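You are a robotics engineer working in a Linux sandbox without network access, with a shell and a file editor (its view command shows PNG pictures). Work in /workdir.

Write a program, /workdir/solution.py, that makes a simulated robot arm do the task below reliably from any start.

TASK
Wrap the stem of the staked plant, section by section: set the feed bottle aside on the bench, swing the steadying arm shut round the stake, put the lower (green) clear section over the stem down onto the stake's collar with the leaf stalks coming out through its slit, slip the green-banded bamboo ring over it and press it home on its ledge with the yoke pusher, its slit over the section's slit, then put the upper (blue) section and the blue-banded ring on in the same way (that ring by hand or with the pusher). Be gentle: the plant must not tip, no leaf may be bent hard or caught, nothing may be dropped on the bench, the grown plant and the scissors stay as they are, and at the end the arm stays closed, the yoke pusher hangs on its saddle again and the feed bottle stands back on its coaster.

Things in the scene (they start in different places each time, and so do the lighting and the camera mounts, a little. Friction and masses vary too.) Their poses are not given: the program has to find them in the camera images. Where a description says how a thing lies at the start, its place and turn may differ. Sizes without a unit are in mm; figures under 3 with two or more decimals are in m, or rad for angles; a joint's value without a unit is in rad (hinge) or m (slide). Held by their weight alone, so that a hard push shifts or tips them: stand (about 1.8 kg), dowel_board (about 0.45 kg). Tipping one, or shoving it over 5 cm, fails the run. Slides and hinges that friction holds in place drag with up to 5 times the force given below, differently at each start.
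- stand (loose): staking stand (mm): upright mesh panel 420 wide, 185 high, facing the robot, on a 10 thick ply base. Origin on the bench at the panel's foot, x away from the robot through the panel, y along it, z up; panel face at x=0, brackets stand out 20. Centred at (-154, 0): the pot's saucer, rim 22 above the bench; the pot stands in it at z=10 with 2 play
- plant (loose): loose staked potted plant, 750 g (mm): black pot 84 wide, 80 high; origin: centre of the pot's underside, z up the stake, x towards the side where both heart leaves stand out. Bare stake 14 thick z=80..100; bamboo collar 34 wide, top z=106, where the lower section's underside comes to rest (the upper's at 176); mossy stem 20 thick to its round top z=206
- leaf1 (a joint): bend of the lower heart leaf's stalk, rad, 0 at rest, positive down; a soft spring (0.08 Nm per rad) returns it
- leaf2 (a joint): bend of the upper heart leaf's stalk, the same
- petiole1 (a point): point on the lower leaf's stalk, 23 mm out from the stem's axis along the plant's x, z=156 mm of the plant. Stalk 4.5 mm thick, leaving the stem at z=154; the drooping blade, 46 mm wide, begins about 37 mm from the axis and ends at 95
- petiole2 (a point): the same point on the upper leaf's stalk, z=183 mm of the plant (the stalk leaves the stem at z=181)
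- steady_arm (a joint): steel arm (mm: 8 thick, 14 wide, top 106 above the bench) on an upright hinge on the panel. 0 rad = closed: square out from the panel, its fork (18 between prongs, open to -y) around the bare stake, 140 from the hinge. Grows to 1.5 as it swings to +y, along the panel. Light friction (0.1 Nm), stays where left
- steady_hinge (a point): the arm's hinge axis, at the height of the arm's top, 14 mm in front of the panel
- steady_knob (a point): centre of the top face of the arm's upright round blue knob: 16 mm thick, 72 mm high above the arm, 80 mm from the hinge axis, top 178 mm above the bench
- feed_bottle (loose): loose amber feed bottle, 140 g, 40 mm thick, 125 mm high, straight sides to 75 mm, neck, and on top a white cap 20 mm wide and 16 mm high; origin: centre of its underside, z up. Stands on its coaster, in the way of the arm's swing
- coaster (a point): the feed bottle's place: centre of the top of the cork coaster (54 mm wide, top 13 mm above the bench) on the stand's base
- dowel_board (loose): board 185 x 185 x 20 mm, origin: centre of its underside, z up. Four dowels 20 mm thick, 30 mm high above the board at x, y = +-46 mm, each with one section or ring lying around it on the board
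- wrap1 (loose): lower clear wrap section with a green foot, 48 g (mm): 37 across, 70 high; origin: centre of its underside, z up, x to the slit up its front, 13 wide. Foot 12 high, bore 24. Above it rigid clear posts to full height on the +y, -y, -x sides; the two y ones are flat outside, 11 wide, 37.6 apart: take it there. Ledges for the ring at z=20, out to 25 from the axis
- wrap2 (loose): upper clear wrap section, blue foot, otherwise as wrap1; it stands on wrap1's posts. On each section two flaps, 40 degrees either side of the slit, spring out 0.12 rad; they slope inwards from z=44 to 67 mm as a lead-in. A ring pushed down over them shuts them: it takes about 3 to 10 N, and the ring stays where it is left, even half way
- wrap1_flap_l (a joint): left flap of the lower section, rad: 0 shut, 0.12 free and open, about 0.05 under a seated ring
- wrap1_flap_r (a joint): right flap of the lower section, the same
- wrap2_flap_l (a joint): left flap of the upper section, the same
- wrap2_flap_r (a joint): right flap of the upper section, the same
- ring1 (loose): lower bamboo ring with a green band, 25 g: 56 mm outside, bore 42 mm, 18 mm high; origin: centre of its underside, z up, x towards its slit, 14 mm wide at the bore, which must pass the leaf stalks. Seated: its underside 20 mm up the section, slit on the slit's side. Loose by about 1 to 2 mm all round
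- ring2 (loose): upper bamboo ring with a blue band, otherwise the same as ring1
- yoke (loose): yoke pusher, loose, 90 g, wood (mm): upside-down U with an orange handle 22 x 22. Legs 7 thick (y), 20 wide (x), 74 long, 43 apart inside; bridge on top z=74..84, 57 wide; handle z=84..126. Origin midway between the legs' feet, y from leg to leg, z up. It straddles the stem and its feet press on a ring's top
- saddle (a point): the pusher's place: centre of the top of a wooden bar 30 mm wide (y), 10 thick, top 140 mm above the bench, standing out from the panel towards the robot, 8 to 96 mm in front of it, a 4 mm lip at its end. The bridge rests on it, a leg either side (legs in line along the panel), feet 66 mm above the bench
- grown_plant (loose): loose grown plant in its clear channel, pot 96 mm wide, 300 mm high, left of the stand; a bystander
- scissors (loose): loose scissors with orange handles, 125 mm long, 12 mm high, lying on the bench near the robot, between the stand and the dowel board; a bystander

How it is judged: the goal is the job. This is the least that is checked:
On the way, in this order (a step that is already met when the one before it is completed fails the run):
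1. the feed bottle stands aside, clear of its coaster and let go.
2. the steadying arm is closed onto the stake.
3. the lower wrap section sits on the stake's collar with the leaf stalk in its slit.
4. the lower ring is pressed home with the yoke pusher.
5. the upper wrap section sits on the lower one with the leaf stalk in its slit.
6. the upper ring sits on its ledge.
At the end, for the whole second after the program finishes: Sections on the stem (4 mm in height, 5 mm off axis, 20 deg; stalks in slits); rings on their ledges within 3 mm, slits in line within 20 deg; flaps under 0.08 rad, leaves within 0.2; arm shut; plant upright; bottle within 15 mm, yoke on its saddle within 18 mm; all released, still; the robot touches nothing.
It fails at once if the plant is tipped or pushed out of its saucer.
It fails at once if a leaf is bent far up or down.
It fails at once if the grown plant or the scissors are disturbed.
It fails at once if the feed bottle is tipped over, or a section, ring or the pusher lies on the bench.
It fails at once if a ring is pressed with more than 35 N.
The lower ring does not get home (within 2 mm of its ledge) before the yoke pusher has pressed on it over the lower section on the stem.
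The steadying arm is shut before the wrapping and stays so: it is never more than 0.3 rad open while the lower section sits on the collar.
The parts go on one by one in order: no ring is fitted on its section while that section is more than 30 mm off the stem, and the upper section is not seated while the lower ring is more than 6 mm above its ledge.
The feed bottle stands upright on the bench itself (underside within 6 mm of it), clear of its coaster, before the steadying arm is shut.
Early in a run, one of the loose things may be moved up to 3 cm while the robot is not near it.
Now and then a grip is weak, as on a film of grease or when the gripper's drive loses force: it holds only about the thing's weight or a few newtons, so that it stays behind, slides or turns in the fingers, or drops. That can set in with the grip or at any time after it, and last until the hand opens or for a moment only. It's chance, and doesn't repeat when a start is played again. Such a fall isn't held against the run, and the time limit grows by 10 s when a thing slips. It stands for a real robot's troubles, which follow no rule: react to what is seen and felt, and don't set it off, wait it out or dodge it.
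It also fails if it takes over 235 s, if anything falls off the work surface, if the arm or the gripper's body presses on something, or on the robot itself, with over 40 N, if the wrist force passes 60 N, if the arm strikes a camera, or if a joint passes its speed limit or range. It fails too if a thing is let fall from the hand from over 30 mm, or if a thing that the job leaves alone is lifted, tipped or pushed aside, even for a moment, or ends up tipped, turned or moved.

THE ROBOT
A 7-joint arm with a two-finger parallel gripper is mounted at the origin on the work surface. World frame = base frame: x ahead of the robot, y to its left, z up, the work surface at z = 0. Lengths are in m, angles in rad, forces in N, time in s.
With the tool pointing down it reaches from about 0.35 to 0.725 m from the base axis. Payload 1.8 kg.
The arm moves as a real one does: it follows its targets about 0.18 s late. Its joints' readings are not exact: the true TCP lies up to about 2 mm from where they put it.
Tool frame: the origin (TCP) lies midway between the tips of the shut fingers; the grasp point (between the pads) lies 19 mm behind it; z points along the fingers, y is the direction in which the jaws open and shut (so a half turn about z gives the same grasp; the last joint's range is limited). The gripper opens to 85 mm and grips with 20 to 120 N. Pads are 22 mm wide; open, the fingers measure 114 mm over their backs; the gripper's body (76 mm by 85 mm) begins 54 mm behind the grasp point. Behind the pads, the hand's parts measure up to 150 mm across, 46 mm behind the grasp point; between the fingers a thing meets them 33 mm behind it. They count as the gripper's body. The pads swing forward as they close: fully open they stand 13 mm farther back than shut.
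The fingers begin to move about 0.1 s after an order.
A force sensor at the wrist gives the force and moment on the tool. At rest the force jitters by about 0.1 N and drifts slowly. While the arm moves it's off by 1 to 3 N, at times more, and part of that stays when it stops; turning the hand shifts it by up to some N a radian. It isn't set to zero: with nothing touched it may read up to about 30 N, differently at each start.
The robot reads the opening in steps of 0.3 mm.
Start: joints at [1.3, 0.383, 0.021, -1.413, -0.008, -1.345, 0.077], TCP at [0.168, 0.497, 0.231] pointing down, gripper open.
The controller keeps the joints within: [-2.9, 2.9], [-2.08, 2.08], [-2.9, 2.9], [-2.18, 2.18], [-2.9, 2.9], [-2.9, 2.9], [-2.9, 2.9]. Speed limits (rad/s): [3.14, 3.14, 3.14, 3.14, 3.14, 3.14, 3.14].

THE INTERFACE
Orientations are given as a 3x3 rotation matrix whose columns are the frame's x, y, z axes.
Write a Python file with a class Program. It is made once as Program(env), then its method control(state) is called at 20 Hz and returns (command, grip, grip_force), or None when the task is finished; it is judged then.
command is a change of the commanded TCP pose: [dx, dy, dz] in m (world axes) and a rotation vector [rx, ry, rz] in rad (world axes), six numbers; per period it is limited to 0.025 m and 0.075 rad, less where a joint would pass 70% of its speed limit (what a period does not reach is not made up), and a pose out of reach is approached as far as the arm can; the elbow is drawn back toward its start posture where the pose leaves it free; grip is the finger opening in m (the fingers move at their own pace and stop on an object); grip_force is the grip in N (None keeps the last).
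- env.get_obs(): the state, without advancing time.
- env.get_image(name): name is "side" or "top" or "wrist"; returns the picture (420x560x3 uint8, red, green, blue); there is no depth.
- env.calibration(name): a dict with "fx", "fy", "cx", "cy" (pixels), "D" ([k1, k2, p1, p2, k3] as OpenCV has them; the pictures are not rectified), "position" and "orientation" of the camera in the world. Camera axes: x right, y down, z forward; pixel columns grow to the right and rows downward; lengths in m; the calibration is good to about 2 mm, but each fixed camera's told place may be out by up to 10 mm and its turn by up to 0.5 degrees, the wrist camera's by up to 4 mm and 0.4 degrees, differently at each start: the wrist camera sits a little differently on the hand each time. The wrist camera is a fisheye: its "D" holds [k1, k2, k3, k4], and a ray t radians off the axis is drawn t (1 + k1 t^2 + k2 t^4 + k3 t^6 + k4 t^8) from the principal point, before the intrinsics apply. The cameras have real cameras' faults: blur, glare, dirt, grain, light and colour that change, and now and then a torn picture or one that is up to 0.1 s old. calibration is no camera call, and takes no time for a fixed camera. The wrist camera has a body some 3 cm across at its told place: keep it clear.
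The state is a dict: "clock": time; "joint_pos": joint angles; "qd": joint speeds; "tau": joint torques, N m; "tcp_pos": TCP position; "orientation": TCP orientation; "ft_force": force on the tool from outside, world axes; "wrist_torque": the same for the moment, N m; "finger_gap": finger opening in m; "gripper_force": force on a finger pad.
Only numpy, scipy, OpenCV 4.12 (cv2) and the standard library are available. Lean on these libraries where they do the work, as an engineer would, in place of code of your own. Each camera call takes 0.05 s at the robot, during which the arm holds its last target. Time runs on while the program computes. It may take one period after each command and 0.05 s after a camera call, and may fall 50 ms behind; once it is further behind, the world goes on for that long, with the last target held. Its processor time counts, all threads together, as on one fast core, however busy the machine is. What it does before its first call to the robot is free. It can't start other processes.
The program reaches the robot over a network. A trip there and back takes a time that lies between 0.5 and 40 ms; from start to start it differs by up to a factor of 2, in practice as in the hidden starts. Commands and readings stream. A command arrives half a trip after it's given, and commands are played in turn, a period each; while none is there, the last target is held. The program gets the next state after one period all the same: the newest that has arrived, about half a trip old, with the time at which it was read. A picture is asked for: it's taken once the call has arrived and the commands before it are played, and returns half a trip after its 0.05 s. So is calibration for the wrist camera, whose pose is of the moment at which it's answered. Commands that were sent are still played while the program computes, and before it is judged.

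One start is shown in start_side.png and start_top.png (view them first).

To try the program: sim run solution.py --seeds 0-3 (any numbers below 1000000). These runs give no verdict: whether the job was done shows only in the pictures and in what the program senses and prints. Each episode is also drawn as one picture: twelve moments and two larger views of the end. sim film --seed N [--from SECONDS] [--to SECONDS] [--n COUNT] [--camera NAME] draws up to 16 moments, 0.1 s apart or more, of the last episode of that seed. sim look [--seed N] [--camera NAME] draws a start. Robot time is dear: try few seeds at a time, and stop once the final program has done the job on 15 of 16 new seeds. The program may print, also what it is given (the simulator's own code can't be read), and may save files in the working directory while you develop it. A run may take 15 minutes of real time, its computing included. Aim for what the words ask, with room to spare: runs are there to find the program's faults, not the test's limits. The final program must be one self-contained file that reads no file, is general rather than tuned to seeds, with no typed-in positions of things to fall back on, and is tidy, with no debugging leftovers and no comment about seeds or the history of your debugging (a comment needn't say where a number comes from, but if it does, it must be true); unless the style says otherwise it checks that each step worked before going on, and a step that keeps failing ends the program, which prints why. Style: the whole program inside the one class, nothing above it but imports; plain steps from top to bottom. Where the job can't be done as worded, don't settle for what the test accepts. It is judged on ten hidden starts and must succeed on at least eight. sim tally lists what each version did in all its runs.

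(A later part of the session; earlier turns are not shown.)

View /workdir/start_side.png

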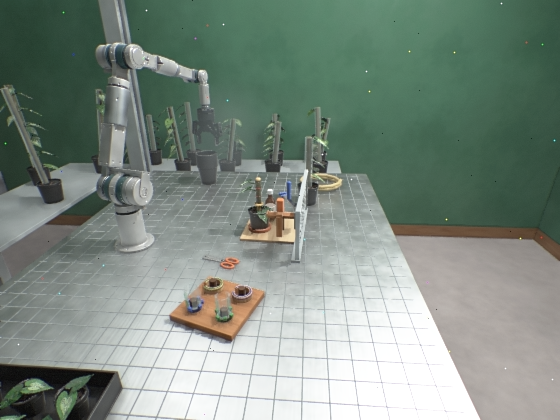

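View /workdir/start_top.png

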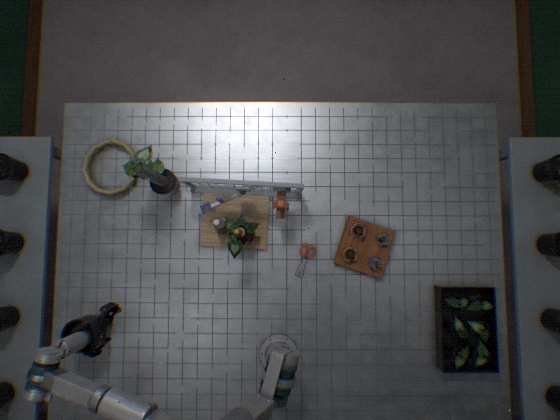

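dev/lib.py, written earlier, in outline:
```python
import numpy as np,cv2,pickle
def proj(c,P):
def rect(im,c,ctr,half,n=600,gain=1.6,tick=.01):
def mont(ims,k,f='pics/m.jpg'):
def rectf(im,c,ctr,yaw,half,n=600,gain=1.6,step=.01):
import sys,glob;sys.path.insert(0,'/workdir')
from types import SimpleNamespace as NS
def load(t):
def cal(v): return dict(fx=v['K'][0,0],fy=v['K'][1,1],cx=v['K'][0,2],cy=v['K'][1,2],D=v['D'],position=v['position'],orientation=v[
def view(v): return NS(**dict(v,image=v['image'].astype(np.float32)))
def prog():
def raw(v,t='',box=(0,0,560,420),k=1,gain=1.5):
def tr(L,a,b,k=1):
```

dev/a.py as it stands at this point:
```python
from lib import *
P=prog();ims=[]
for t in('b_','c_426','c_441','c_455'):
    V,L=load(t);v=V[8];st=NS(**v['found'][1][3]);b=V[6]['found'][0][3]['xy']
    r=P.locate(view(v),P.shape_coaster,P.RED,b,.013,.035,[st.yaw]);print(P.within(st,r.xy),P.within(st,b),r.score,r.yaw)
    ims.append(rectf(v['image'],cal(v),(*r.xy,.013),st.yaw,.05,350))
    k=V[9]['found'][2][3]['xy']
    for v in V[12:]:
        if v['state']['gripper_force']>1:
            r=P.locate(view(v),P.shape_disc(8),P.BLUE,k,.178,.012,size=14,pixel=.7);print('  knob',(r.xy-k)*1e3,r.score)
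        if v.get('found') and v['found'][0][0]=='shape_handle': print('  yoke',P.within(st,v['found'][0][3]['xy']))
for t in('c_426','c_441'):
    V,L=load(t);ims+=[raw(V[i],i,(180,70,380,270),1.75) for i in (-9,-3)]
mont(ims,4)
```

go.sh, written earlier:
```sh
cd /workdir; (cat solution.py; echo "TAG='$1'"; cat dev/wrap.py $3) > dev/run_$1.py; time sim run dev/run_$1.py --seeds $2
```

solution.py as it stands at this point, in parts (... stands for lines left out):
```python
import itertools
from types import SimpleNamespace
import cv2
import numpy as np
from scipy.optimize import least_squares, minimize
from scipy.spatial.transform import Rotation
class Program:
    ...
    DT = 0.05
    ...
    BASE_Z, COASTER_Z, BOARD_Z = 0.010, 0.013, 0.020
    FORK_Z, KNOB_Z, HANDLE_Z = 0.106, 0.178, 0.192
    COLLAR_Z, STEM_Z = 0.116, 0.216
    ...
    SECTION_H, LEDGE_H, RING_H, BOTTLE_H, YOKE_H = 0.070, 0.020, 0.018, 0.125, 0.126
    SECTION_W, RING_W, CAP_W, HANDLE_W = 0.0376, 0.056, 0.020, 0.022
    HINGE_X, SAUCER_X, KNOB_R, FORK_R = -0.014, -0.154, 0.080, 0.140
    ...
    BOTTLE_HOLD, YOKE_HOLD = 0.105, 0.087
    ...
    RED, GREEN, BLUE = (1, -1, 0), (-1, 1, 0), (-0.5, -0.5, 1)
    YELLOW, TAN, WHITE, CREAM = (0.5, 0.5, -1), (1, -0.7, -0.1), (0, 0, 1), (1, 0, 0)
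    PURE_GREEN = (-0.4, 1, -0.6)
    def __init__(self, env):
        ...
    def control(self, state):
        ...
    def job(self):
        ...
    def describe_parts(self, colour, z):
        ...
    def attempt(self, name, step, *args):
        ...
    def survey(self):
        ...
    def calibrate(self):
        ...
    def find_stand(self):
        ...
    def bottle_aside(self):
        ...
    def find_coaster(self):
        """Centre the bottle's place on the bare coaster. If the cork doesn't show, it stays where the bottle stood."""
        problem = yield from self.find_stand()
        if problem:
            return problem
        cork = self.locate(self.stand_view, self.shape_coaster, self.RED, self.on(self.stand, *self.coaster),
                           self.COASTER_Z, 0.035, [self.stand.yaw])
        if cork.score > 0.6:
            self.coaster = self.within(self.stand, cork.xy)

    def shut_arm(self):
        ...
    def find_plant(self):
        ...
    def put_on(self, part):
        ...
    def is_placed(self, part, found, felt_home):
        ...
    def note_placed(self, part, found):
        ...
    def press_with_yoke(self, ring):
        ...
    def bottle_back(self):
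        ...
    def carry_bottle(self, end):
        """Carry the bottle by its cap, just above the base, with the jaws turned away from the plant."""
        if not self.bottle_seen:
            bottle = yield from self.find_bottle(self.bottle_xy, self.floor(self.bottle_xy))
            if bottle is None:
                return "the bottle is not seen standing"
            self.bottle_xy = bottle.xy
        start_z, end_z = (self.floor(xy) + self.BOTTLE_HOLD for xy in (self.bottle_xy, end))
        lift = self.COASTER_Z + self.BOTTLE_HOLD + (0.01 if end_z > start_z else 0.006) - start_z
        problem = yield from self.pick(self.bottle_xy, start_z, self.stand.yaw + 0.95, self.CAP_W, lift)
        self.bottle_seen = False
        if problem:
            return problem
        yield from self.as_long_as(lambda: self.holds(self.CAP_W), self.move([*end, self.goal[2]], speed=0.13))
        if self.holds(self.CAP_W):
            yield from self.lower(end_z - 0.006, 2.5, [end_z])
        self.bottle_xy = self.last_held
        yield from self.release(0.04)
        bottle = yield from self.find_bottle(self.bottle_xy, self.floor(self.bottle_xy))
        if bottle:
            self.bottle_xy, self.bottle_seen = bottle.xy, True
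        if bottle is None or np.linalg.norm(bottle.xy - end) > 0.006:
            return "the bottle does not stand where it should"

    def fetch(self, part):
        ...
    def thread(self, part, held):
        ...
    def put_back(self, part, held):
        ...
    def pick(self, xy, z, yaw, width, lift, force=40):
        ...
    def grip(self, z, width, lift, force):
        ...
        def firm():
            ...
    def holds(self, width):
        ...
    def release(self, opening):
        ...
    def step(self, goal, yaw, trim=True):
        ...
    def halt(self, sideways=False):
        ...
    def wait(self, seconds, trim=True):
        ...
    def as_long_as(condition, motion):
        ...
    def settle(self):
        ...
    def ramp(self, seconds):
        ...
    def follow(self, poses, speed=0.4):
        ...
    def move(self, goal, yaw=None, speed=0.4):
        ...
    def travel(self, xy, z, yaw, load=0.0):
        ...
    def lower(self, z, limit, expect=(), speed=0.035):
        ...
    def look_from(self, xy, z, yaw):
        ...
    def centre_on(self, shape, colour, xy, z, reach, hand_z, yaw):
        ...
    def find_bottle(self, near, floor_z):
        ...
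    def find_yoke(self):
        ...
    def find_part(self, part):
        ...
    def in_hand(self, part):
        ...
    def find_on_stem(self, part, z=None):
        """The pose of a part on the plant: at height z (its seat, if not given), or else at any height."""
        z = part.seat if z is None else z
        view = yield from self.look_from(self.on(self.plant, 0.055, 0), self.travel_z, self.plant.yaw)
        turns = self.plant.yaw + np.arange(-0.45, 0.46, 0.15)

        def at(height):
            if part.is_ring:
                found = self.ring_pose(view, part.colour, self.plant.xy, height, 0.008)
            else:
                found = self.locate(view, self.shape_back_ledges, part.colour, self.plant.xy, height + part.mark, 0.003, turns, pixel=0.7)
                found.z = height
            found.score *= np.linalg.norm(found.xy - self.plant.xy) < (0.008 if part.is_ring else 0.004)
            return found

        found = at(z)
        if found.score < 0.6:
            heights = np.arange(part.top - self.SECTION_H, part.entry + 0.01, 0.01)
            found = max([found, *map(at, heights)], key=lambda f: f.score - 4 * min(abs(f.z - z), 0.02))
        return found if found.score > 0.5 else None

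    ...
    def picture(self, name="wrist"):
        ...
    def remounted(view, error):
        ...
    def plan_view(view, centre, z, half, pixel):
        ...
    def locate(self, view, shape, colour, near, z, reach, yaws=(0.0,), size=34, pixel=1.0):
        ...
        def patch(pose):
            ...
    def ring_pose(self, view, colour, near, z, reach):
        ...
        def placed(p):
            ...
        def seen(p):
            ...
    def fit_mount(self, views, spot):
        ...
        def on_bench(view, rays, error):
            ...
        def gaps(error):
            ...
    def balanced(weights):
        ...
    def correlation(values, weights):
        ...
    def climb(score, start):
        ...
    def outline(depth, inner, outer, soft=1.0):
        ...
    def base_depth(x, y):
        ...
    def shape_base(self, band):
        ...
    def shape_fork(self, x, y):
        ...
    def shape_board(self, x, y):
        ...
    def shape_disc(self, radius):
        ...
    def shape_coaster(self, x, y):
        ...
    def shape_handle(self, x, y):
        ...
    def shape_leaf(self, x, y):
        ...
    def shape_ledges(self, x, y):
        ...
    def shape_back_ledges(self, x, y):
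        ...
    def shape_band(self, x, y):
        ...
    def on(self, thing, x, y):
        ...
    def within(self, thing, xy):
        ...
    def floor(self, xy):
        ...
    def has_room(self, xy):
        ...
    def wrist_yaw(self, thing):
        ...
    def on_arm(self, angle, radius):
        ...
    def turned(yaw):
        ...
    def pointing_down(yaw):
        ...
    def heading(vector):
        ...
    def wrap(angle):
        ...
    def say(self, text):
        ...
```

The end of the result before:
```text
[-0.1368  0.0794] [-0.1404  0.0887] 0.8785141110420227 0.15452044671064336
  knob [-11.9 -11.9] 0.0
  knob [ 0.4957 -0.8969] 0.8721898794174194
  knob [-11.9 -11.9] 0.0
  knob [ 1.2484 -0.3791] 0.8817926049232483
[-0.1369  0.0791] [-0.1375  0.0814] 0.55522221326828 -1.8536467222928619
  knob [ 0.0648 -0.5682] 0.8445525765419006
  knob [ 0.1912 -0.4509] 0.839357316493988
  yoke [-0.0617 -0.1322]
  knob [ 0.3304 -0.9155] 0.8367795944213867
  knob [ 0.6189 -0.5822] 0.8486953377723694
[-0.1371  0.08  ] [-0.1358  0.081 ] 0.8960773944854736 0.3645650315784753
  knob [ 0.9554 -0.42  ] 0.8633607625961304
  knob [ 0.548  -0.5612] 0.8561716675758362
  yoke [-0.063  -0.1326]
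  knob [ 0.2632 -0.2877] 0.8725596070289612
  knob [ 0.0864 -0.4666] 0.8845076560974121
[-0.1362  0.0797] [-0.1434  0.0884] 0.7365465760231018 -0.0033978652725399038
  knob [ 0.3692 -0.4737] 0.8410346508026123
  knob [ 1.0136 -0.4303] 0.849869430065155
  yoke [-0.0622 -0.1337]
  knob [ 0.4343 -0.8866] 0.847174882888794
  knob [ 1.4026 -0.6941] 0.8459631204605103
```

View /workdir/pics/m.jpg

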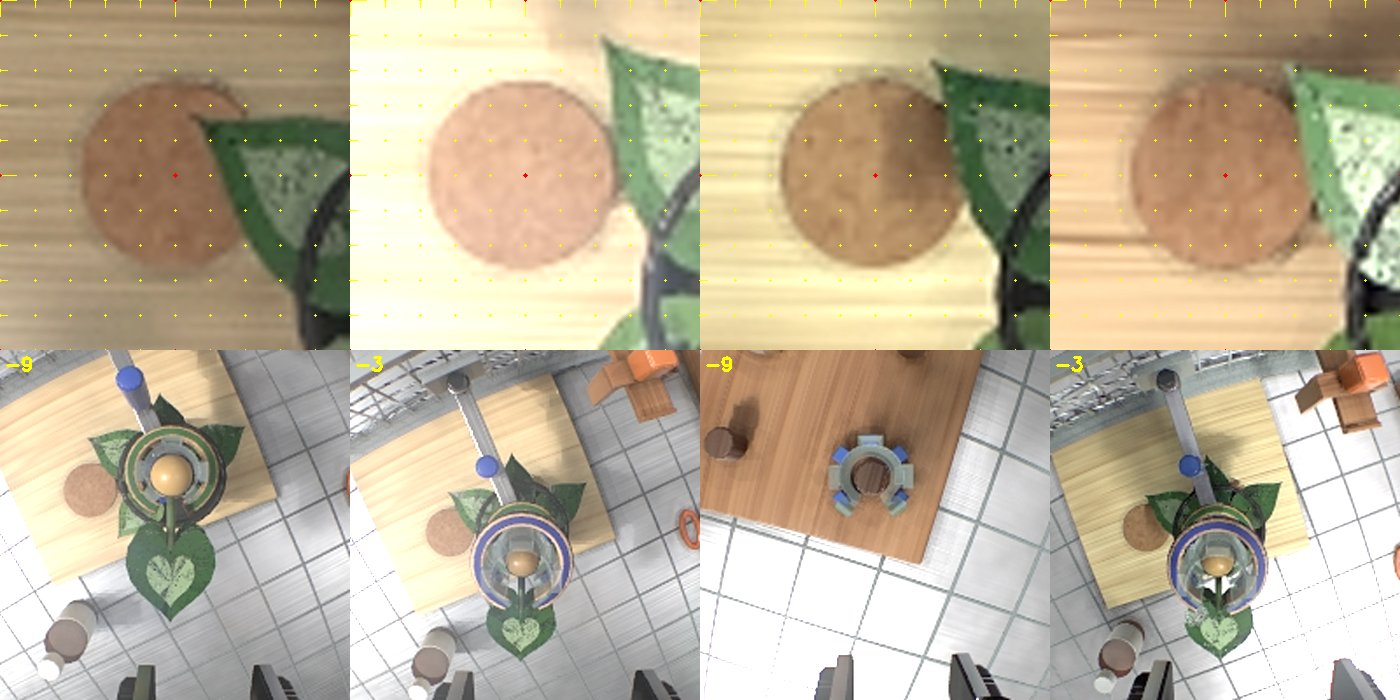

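```bash
cd /workdir; sed -i 's/cork.score > 0.6/cork.score > 0.45/; s/self.stand.yaw + 0.95/self.stand.yaw + 1.05/' solution.py
cat >> dev/wrap.py <<'E'
    def find_on_stem(s,*a):
        n=len(s.T); r=yield from super().find_on_stem(*a); del s.T[n+1:]
        s.note('  STEM',None) if r is None else s.note('  STEM',(r.xy-s.plant.xy)*1e3,'z %.1f yaw %.3f score %.2f'%(r.z*1e3,r.yaw-s.plant.yaw,r.score))
        return r
E
cat > dev/a.py <<'E'
from lib import *
import time
P=prog()
for t in('c_426','c_441','c_455'):
    V,L=load(t);P.plant=NS(xy=V[11]['found'][0][3]['xy'],yaw=V[11]['found'][1][3]['yaw']);P.yaw=P.plant.yaw;P.travel_z=0
    parts=P.describe_parts(P.PURE_GREEN,.116)+P.describe_parts(P.BLUE,.186)
    for i,v in enumerate(V):
        if i>=11 and np.linalg.norm(v['position'][:2]-P.on(P.plant,.045,0))<.015:
            def lf(*a):
                return view(v);yield
            P.look_from=lf;o=[];t0=time.process_time()
            for p in parts:
                try: next(P.find_on_stem(p))
                except StopIteration as e: r=e.value;o.append(r and '%.0f/%.2f'%(r.z*1e3,r.score))
            print(t,i,o,round(time.process_time()-t0,1))
E
python3 dev/a.py
```

```text
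c_426 11 [None, None, None, None] 3.1
c_426 17 ['116/0.82', None, None, None] 2.5
c_426 20 [None, '166/0.74', None, None] 1.9
c_426 25 [None, None, '186/0.88', None] 3.0
c_426 28 [None, None, None, '207/0.78'] 2.0
c_441 11 [None, None, None, None] 2.8
c_441 16 ['116/0.79', None, None, None] 2.2
c_441 19 [None, '168/0.65', None, None] 1.9
c_441 25 [None, None, '186/0.88', None] 2.9
c_441 28 [None, None, None, '207/0.74'] 2.3
c_455 11 [None, None, None, None] 3.2
c_455 16 ['116/0.82', None, None, None] 2.6
c_455 19 [None, '167/0.77', None, None] 2.1
c_455 24 [None, '137/0.53', '186/0.84', None] 3.1
c_455 27 [None, None, None, '207/0.76'] 2.1
```

```bash
cd /workdir; sed -i 's/self.on(self.plant, 0.055, 0)/self.on(self.plant, 0.02 if part.is_ring else 0.055, 0)/' solution.py
cat > dev/sum.py <<'E'
from lib import *
import re
for f in sorted(glob.glob(f'/workdir/data/{sys.argv[1]}*.txt')):
    t=f.split('/')[-1][:-4];print('#####',t,'weak',weak(load(t)[1]))
    for l in open(f):
        if re.search(sys.argv[2] if len(sys.argv)>2 else r'HELD|STEM|True at|coaster z|mount|angle|==.*(?<!done)\n',l): print(re.sub(r' +',' ',re.sub(r'\(.*\) \{.*\}|dxy.*','',l.rstrip())))
E
bash dev/go.sh d 5-7; python3 dev/sum.py d_
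```

```text
seed 5: ran (135.66 s, 0.33 s of it while the program computed)
  peaks (forces smoothed over 0.04 s; joint_speed as a share of its limit): {'wrist_N': 20.74, 'joint_speed': 0.64}
  printed:
    id d_431200
     134.3 s  put the bottle back: done
    real 567 pics 31 40
seed 6: ran (180.38 s, 0.41 s of it while the program computed)
  peaks (forces smoothed over 0.04 s; joint_speed as a share of its limit): {'wrist_N': 20.23, 'joint_speed': 0.5}
  printed:
    id d_421201
      74.2 s  slip on the lower ring: it turned in the fingers
     144.9 s  put on the upper ring: it sits too high or askew
     153.4 s  put on the upper ring: it sits too high or askew
     162.2 s  put on the upper ring: it sits too high or askew
     170.8 s  put on the upper ring: it sits too high or askew
     179.0 s  put on the upper ring: it sits too high or askew
     179.0 s  giving up: could not put on the upper ring: it sits too high or askew
    real 799 pics 45 62
seed 7: ran (133.5 s, 0.42 s of it while the program computed)
  peaks (forces smoothed over 0.04 s; joint_speed as a share of its limit): {'wrist_N': 20.51, 'joint_speed': 0.55}
  printed:
    id d_410510
     132.1 s  put the bottle back: done
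    real 558 pics 31 41
seed 5 drawn, picture: /workdir/pics/film_11_5.png
seed 6 drawn, picture: /workdir/pics/film_11_6.png
seed 7 drawn, picture: /workdir/pics/film_11_7.png
3 run
##### d_410510 weak []
 8.5 mount [ 2.81 1.29 1.29 3.54 -3. 1.32] 0.16691583933964305
 10.4 angle 1.0486135210318697
 18.4 lower to 99.0 True at [413.31 239.2 104.68] 
 22.3 angle 1.0498058235293994
 22.3 locate shape_coaster z 0.013 [545.74 128.57] d [ 18.64 -32.04] yaw 0.566 score 0.24
 31.5 angle 0.012166818215149533
 47.4 HELD [0. 0.] z -53.0 yaw -0.009 pitch 0.000 score 0.77
 52.4 lower to 163.0 True at [502.82 82.84 169.13] 
 54.3 STEM [ 0.37 -0.37] z 116.0 yaw 0.011 score 0.78
 63.5 HELD [ 0.37 -0.22] z -2.3 yaw 0.008 pitch 0.027 score 0.85
 69.0 STEM [-3. -1.57] z 168.7 yaw -0.018 score 0.81
 80.6 lower to 229.0 True at [503.13 82.21 240.66] 
 86.2 lower to 145.0 True at [584.21 -58.06 153.02] 
 89.7 STEM [-0.07 -1.07] z 135.7 yaw -0.080 score 0.70
 99.4 HELD [0. 0.] z -44.0 yaw -0.008 pitch 0.000 score 0.76
 103.0 lower to 220.0 True at [502.88 82.6 226.26] 
 104.7 STEM [ 1.19 -0.52] z 186.0 yaw 0.005 score 0.84
 115.5 HELD [ 0.66 -0.21] z -2.7 yaw -0.024 pitch 0.014 score 0.87
 119.6 lower to 198.0 True at [504.5 82.75 208.25] 
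 121.5 STEM [ 0.25 -0.91] z 206.2 yaw 0.009 score 0.75
 129.9 lower to 112.0 True at [525.81 160.04 117.64] 
##### d_421201 weak []
 7.6 mount [-1.16 1.32 0.53 3.67 2.8 0.08] 0.38839740057139416
 9.7 angle 1.05206396613878
 18.2 lower to 99.0 True at [459.32 237.6 104.67] 
 22.2 angle 1.0512706652972863
 22.2 locate shape_coaster z 0.013 [621.62 181.96] d [36.03 16.8 ] yaw -0.046 score 0.38
 31.3 angle 0.0082066644345975
 47.5 HELD [0. 0.] z -53.0 yaw 0.006 pitch 0.000 score 0.84
 52.5 lower to 163.0 True at [555.88 85.39 169.76] 
 54.2 STEM [0.9 0.01] z 116.0 yaw 0.011 score 0.73
 65.3 HELD [-0.82 0.67] z -0.3 yaw 0.144 pitch 0.025 score 0.32
 70.4 lower to 19.0 True at [ 469.83 -425.54 22.82] 
 74.2 angle 0.006066138991377201
 74.2 == slip on the lower ring: it turned in the fingers
 86.6 HELD [-3.31 0.53] z -0.3 yaw 0.186 pitch 0.035 score 0.35
 92.4 STEM [-3.14 0.96] z 169.2 yaw -0.112 score 0.81
 103.6 lower to 229.0 True at [556.85 85.24 240.4 ] 
 109.2 lower to 145.0 True at [637.35 -48.27 152.74] 
 112.7 STEM [-1.11 0.7 ] z 139.5 yaw -0.157 score 0.76
 123.0 HELD [0. 0.] z -40.0 yaw 0.005 pitch 0.000 score 0.85
 126.4 lower to 220.0 True at [555.81 85.2 225.9 ] 
 128.2 STEM [0.56 0.03] z 186.0 yaw -0.002 score 0.82
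 139.1 HELD [1.07 0.83] z 1.8 yaw 0.007 pitch 0.012 score 0.36
 143.0 lower to 193.6 True at [556.06 84.79 208.3 ] 
 144.9 STEM [-0.48 -0.24] z 209.3 yaw -0.015 score 0.83
 144.9 == put on the upper ring: it sits too high or askew
 145.4 STEM [-1.35 -0.03] z 209.2 yaw 0.014 score 0.80
 149.8 HELD [1.41 0.85] z -1.8 yaw -0.073 pitch 0.031 score 0.46
 151.4 lower to 197.1 True at [556.15 83.64 211.03] 
 153.4 STEM [-0.64 -1.31] z 209.3 yaw 0.059 score 0.83
 153.4 == put on the upper ring: it sits too high or askew
 153.8 STEM [ 0.01 -1.47] z 209.1 yaw 0.059 score 0.82
 158.5 HELD [1.64 0.9 ] z -1.1 yaw -0.173 pitch 0.007 score 0.49
 160.2 lower to 196.4 True at [556.13 83.86 211.21] 
 162.2 STEM [-2.45 -1.3 ] z 209.3 yaw 0.174 score 0.80
 162.2 == put on the upper ring: it sits too high or askew
 162.7 STEM [-1.28 -1.37] z 209.2 yaw 0.179 score 0.84
 166.6 HELD [0.57 0.29] z -2.7 yaw -0.063 pitch 0.014 score 0.45
 168.8 lower to 198.0 True at [557.26 84.51 211.19] 
 170.8 STEM [-0.95 -0.39] z 209.5 yaw 0.048 score 0.81
 170.8 == put on the upper ring: it sits too high or askew
 171.3 STEM [-1.16 -0.56] z 209.3 yaw 0.058 score 0.84
 175.8 HELD [1.5 0.85] z -1.4 yaw -0.123 pitch 0.011 score 0.44
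 177.0 lower to 196.8 True at [555.17 84.34 211.35] 
 179.0 STEM [-2.13 -1. ] z 209.4 yaw 0.115 score 0.80
 179.0 == put on the upper ring: it sits too high or askew
 179.0 == giving up: could not put on the upper ring: it sits too high or askew
##### d_431200 weak []
 8.9 mount [ 1.03 4.65 -0.7 0.8 -2.22 -6.76] 0.24695282340295166
 10.8 angle 1.1158478612659826
 19.0 lower to 99.0 True at [378.23 306.56 104.66] 
 22.7 angle 1.1156913100826413
 22.7 locate shape_coaster z 0.013 [493. 230.3] d [-12.31 -0.59] yaw -0.050 score 0.88
 32.1 angle 0.01554254928502763
 48.3 HELD [0. 0.] z -53.0 yaw 0.012 pitch 0.000 score 0.84
 53.1 lower to 163.0 True at [470.59 151.96 169.29] 
 55.0 STEM [ 0.96 -1.1 ] z 116.0 yaw -0.006 score 0.78
 65.2 HELD [ 0.27 -0.73] z -1.6 yaw -0.010 pitch -0.001 score 0.61
 71.1 STEM [-2.21 -0. ] z 167.8 yaw -0.017 score 0.72
 82.4 lower to 229.0 True at [471.72 150.8 240.69] 
 87.5 lower to 145.0 True at [556.55 15.08 153.03] 
 90.9 STEM [ 0.02 -2. ] z 136.3 yaw 0.002 score 0.64
 101.3 HELD [0. 0.] z -40.0 yaw 0.002 pitch 0.000 score 0.82
 104.7 lower to 220.0 True at [470.72 151.86 226.1 ] 
 106.5 STEM [-0.02 -1.01] z 186.0 yaw 0.004 score 0.87
 117.5 HELD [ 1.27 -0.77] z -1.2 yaw -0.014 pitch 0.006 score 0.65
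 121.5 lower to 196.5 True at [471.04 151.75 207.87] 
 123.3 STEM [-3.06 -0.04] z 210.0 yaw -0.040 score 0.67
 132.1 lower to 112.0 True at [492.21 229.9 117.47] 

real	13m40.379s
user	0m0.070s
sys	0m0.016s
```

```bash
cd /workdir; cat > dev/a.py <<'E'
from lib import *
def near(V,t): return V[int(np.argmin([abs(v['state']['clock']-t) for v in V]))]
ims=[]
V,L=load('d_421')
ims+=[raw(near(V,t),t,(235,200,355,320),400/120,1) for t in (65.3,86.6,139.1)]+[raw(near(V,t),t,(210,90,350,230),400/140,1) for t in (22.2,92.4,112.7,144.9,179)]
V,L=load('d_410');ims+=[raw(near(V,t),t,(210,90,350,230),400/140,1) for t in (22.3,69)]
V,L=load('d_431');ims+=[raw(near(V,t),t,(210,90,350,230),400/140,1) for t in (90.9,123.3)]
mont(ims,4)
E
python3 dev/a.py
```

View /workdir/pics/m.jpg

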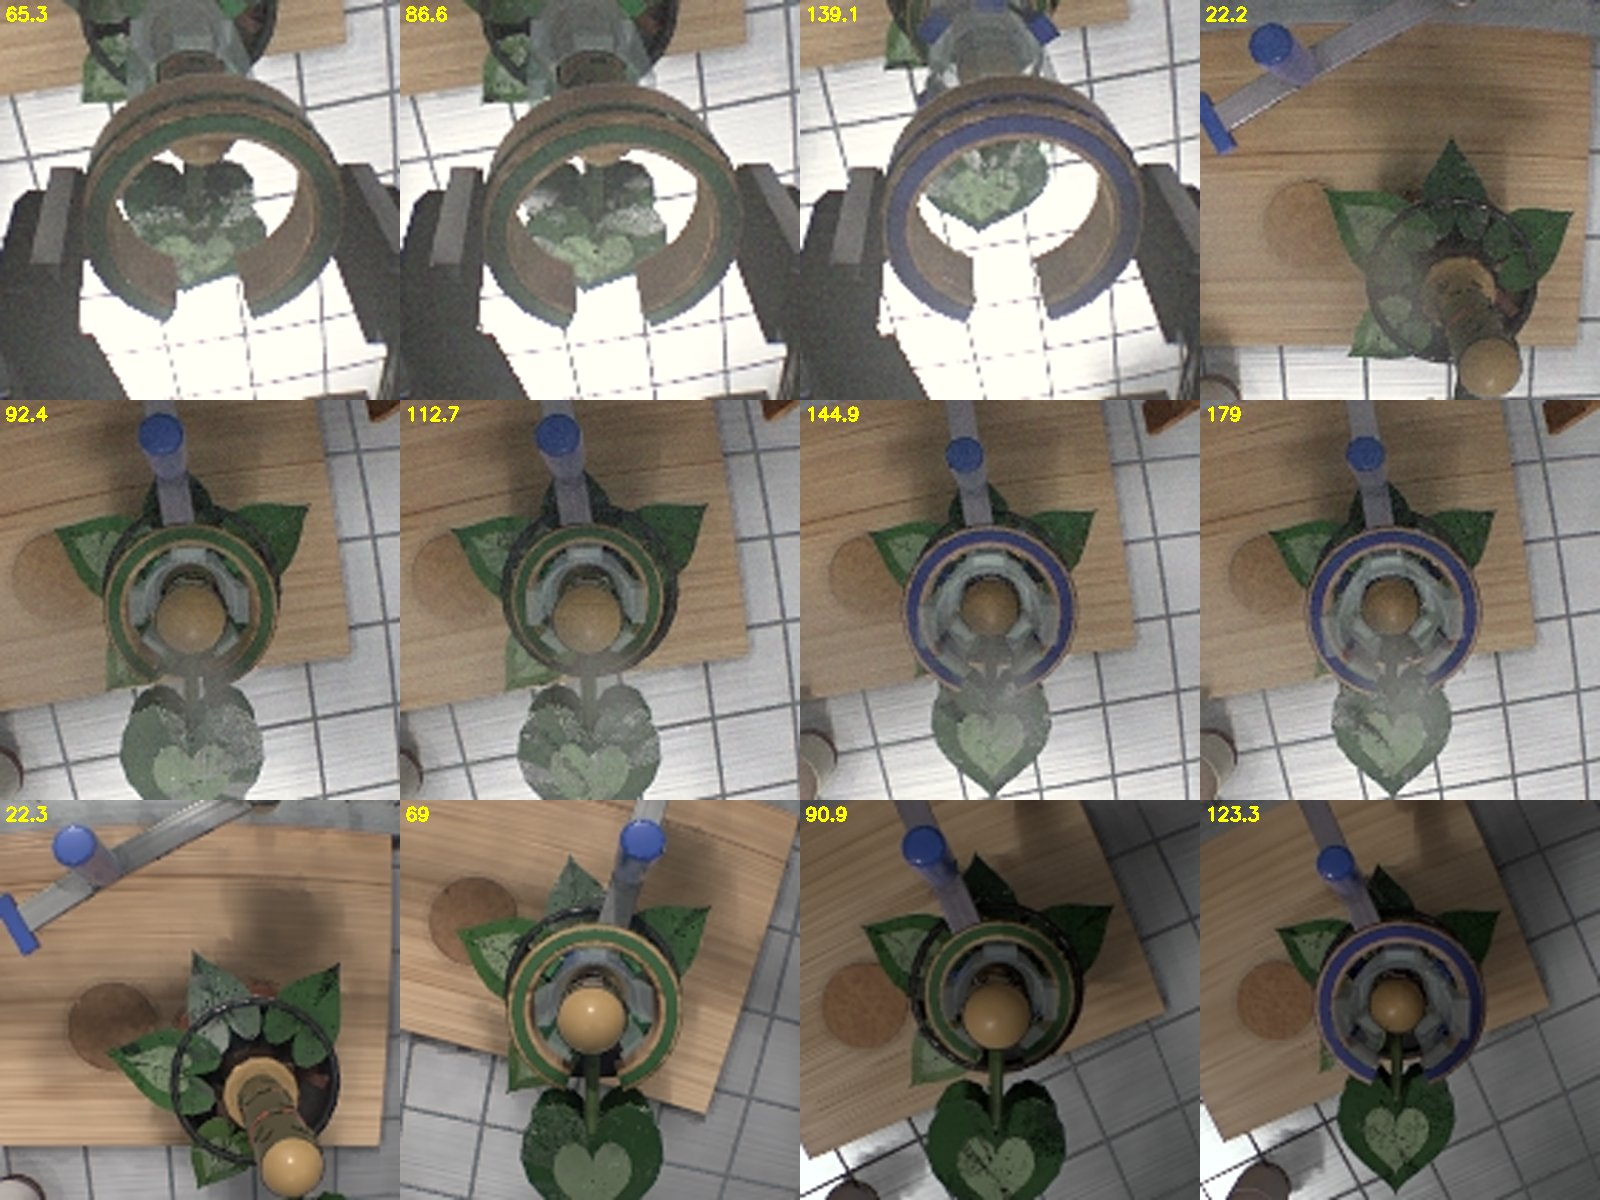

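```bash
cd /workdir; cat > dev/bench.py <<'E'
from lib import *
from scipy.spatial.transform import Rotation
P=prog()
def cases(tags):
  C=[]
  for t in tags:
    V,L=load(t);seen=set()
    for v in V:
        f=[x for x in v.get('found',[]) if x[0]=='shape_band']
        if not f: continue
        n,col,z,r=f[0];tcp=v['state']['tcp_pos']
        if v['state']['gripper_force']>1: k='hand';xy=tcp[:2];z=tcp[2]-.002
        elif np.linalg.norm(r['xy']-v['position'][:2])>(.01 if z<.05 else .06): continue
        elif z<.05: k='board';xy=r['xy'];z=.02
        elif abs(z-.154)<.001 or abs(z-.224)<.001: k='stem';xy=r['xy'];z-=.018
        else: continue
        if (k,col) in seen: continue
        seen.add((k,col));C.append((t,k,v,col,xy,z))
  return C
def fit(self,view,colour,near,z,mode,offs,pitch):
    rough = self.locate(view, self.shape_band, colour, near, z + self.RING_H, .012,self.yaw + np.arange(-0.6, 0.61, 0.15))
    angle, offset = np.meshgrid(np.linspace(-2.7,2.7,120), offs)
    across=np.array([-1,1,1,-1.])
    radius = (24.25 + offset) / 1000
    points = np.dstack([radius * np.cos(angle), radius * np.sin(angle), 0 * angle]).reshape(-1, 3)
    top = np.r_[rough.xy, z + self.RING_H]
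    ray = (top - view.position) / np.linalg.norm(top - view.position)
    g=colour==self.PURE_GREEN
    ch={'red':(-1,0,0),'chroma':colour,'mix':(-1,1,0) if g else (-1,0,1)}[mode[0]]
    im=view.image@np.float32(ch)
    def placed(p): return top + 0.0005 * np.r_[p[:2], 0] + 0.004 * p[2] * ray, Rotation.from_euler("yz", [0.04 * p[3] if pitch else 0, rough.yaw])
    def sc(p):
        centre, turn = placed(p)
        rays = (centre + turn.apply(points) - view.position) @ view.orientation
        pixels = cv2.fisheye.distortPoints((rays[:, :2] / rays[:, 2:])[None], view.K, view.D)
        s=cv2.remap(im, np.float32(pixels), None, cv2.INTER_CUBIC).reshape(4,-1)
        if mode[1]=='sum': return (across@s).sum()
        if mode[1]=='min': return np.minimum(s[1]-s[0],s[2]-s[3]).sum()
    b=self.climb(sc,np.zeros(4 if pitch else 3));c,turn=placed(b);u=c-turn.apply([0,0,.018])
    return NS(xy=u[:2],z=u[2],yaw=rough.yaw,pitch=.04*b[3] if pitch else 0,score=rough.score)
if __name__=='__main__':
  C=cases(['c_426','c_441','c_455','d_410','d_421','d_431']);np.set_printoptions(precision=1,linewidth=200,floatmode='fixed')
  for mode,offs,pitch in [(('red','min'),[-2.9,-1.2,1.2,2.9],0),(('mix','sum'),[-2.9,-1.2,1.2,2.9],0),(('mix','sum'),[-2.9,-1.2,1.2,2.9],1),(('mix','min'),[-2.9,-1.2,1.2,2.9],0),(('chroma','sum'),[-2.9,-1.2,1.2,2.9],0)]:
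    print(mode,pitch)
    for kind in('hand','board','stem'):
        R=[]
        for t,k,v,col,xy,z in C:
            if k==kind:
                P.yaw=v['yaw'];r=fit(P,view(v),col,xy,z,mode,offs,pitch);R.append([*(P.turned(-P.yaw)@(r.xy-xy)*1e3),(r.z-z)*1e3,100*(r.yaw-P.yaw),r.pitch*100,r.score*100])
        R=np.array(R).T;print(' ',kind,'z',R[2],'sd %.2f'%R[2].std())
        if kind=='hand':
            print('       x',R[0],'sd %.2f'%R[0].std())
            if pitch: print(R[3:])
  for t in('b_','c_426','c_441','c_455','d_410','d_421','d_431'):
    V,L=load(t);v=V[8];st=NS(**v['found'][1][3]);b=V[6]['found'][0][3]['xy']
    print([(P.within(st,r.xy)*1e3,round(r.score,2)) for r in [P.locate(view(v),P.shape_coaster,c,b,.013,.016,[st.yaw]) for c in (P.RED,(0,-1,0),(.6,-1,-.2))]])
E
python3 dev/bench.py
```

```text
('red', 'min') 0
  hand z [ 0.8  1.4  0.9  1.4  1.5  1.8 -0.2  0.1  1.2  1.7 -0.5  0.3] sd 0.73
       x [ 1.4  1.1  0.2  0.4  1.5  2.0  1.2  1.5 -0.0 -0.1  0.0  0.9] sd 0.68
  board z [ 1.4  1.1  1.8  0.9  0.2  0.8 -0.0  1.6  2.4  3.1  0.4  0.5] sd 0.88
  stem z [1.9 2.0 1.9 1.3 0.9 0.7 0.5 1.1 2.4 3.5 0.5 1.3] sd 0.85
('mix', 'sum') 0
  hand z [1.0 1.2 1.5 1.8 1.3 1.3 0.3 0.4 2.2 3.8 0.3 0.5] sd 0.95
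       x [1.5 1.0 0.9 0.8 1.4 1.8 1.2 1.5 0.8 1.0 0.6 1.2] sd 0.33
  board z [2.8 1.0 3.5 0.7 2.1 1.5 1.0 2.1 3.8 3.9 2.4 1.7] sd 1.06
  stem z [2.4 0.9 2.0 0.9 1.2 1.0 0.1 0.6 3.0 3.6 1.2 1.9] sd 0.98
('mix', 'sum') 1
  hand z [ 0.5  0.6  1.4  1.0  1.1  0.9 -0.1  0.2  1.6  2.6  0.3  0.1] sd 0.74
       x [ 1.0  0.3  0.6 -0.1  1.1  1.2  0.7  1.2  0.2 -0.2  0.6  0.7] sd 0.46
[[ 1.2 -1.9  1.6  0.5 -0.2  0.3  0.2  0.0 16.2 -0.4 -0.2 -0.6]
 [ 1.5  1.9  0.9  2.1  0.9  1.6  1.4  0.8  1.5  3.0  0.2  1.2]
 [71.9 75.6 77.4 78.4 76.3 77.4 89.1 80.3 57.3 76.3 78.5 82.0]]
  board z [2.9 1.1 3.4 0.8 2.2 1.5 0.9 1.9 3.8 3.9 2.4 1.9] sd 1.03
  stem z [2.4 0.5 2.3 1.1 1.4 1.1 0.3 0.5 2.8 3.4 1.2 1.5] sd 0.95
('mix', 'min') 0
  hand z [ 0.7  1.2  0.6  0.5  0.6  0.7 -0.2  0.0  1.4  3.3 -0.4 -0.2] sd 0.96
       x [1.5 1.2 0.4 0.2 1.2 1.6 1.2 1.5 0.5 0.8 0.4 0.9] sd 0.46
  board z [1.5 0.7 2.4 0.4 1.6 0.5 0.5 1.5 3.1 2.8 1.5 0.3] sd 0.91
  stem z [3.1 2.4 3.0 2.2 2.1 1.4 0.8 1.5 3.8 4.6 1.6 2.2] sd 1.03
('chroma', 'sum') 0
  hand z [1.8 1.2 0.9 1.9 1.6 1.2 0.6 0.3 0.8 3.9 0.7 0.4] sd 0.93
       x [1.8 1.0 0.5 0.8 1.5 1.7 1.2 1.4 0.2 1.0 0.7 1.1] sd 0.47
  board z [3.2 0.9 4.9 0.5 5.8 1.1 2.5 1.9 5.3 3.8 4.1 1.3] sd 1.77
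  stem z [3.7 1.1 5.0 0.9 3.5 1.2 1.5 0.6 4.4 3.6 3.5 2.0] sd 1.46
[(array([-136.8,   79.4]), 0.88), (array([-136.0,   80.4]), 0.81), (array([-136.4,   80.1]), 0.88)]
[(array([-136.9,   79.1]), 0.56), (array([-136.6,   80.5]), 0.87), (array([-136.7,   80.3]), 0.9)]
[(array([-137.1,   80.0]), 0.9), (array([-137.2,   80.5]), 0.89), (array([-137.2,   80.4]), 0.9)]
[(array([-136.2,   79.7]), 0.74), (array([-138.5,   80.0]), 0.64), (array([-137.2,   80.3]), 0.75)]
[(array([-122.3,   75.6]), 0.3), (array([-137.0,   79.3]), 0.78), (array([-136.9,   79.3]), 0.83)]
[(array([-136.7,   78.3]), 0.47), (array([-134.0,   80.8]), 0.6), (array([-134.3,   80.4]), 0.71)]
[(array([-136.2,   77.9]), 0.5), (array([-136.3,   80.3]), 0.87), (array([-136.6,   80.1]), 0.89)]
```

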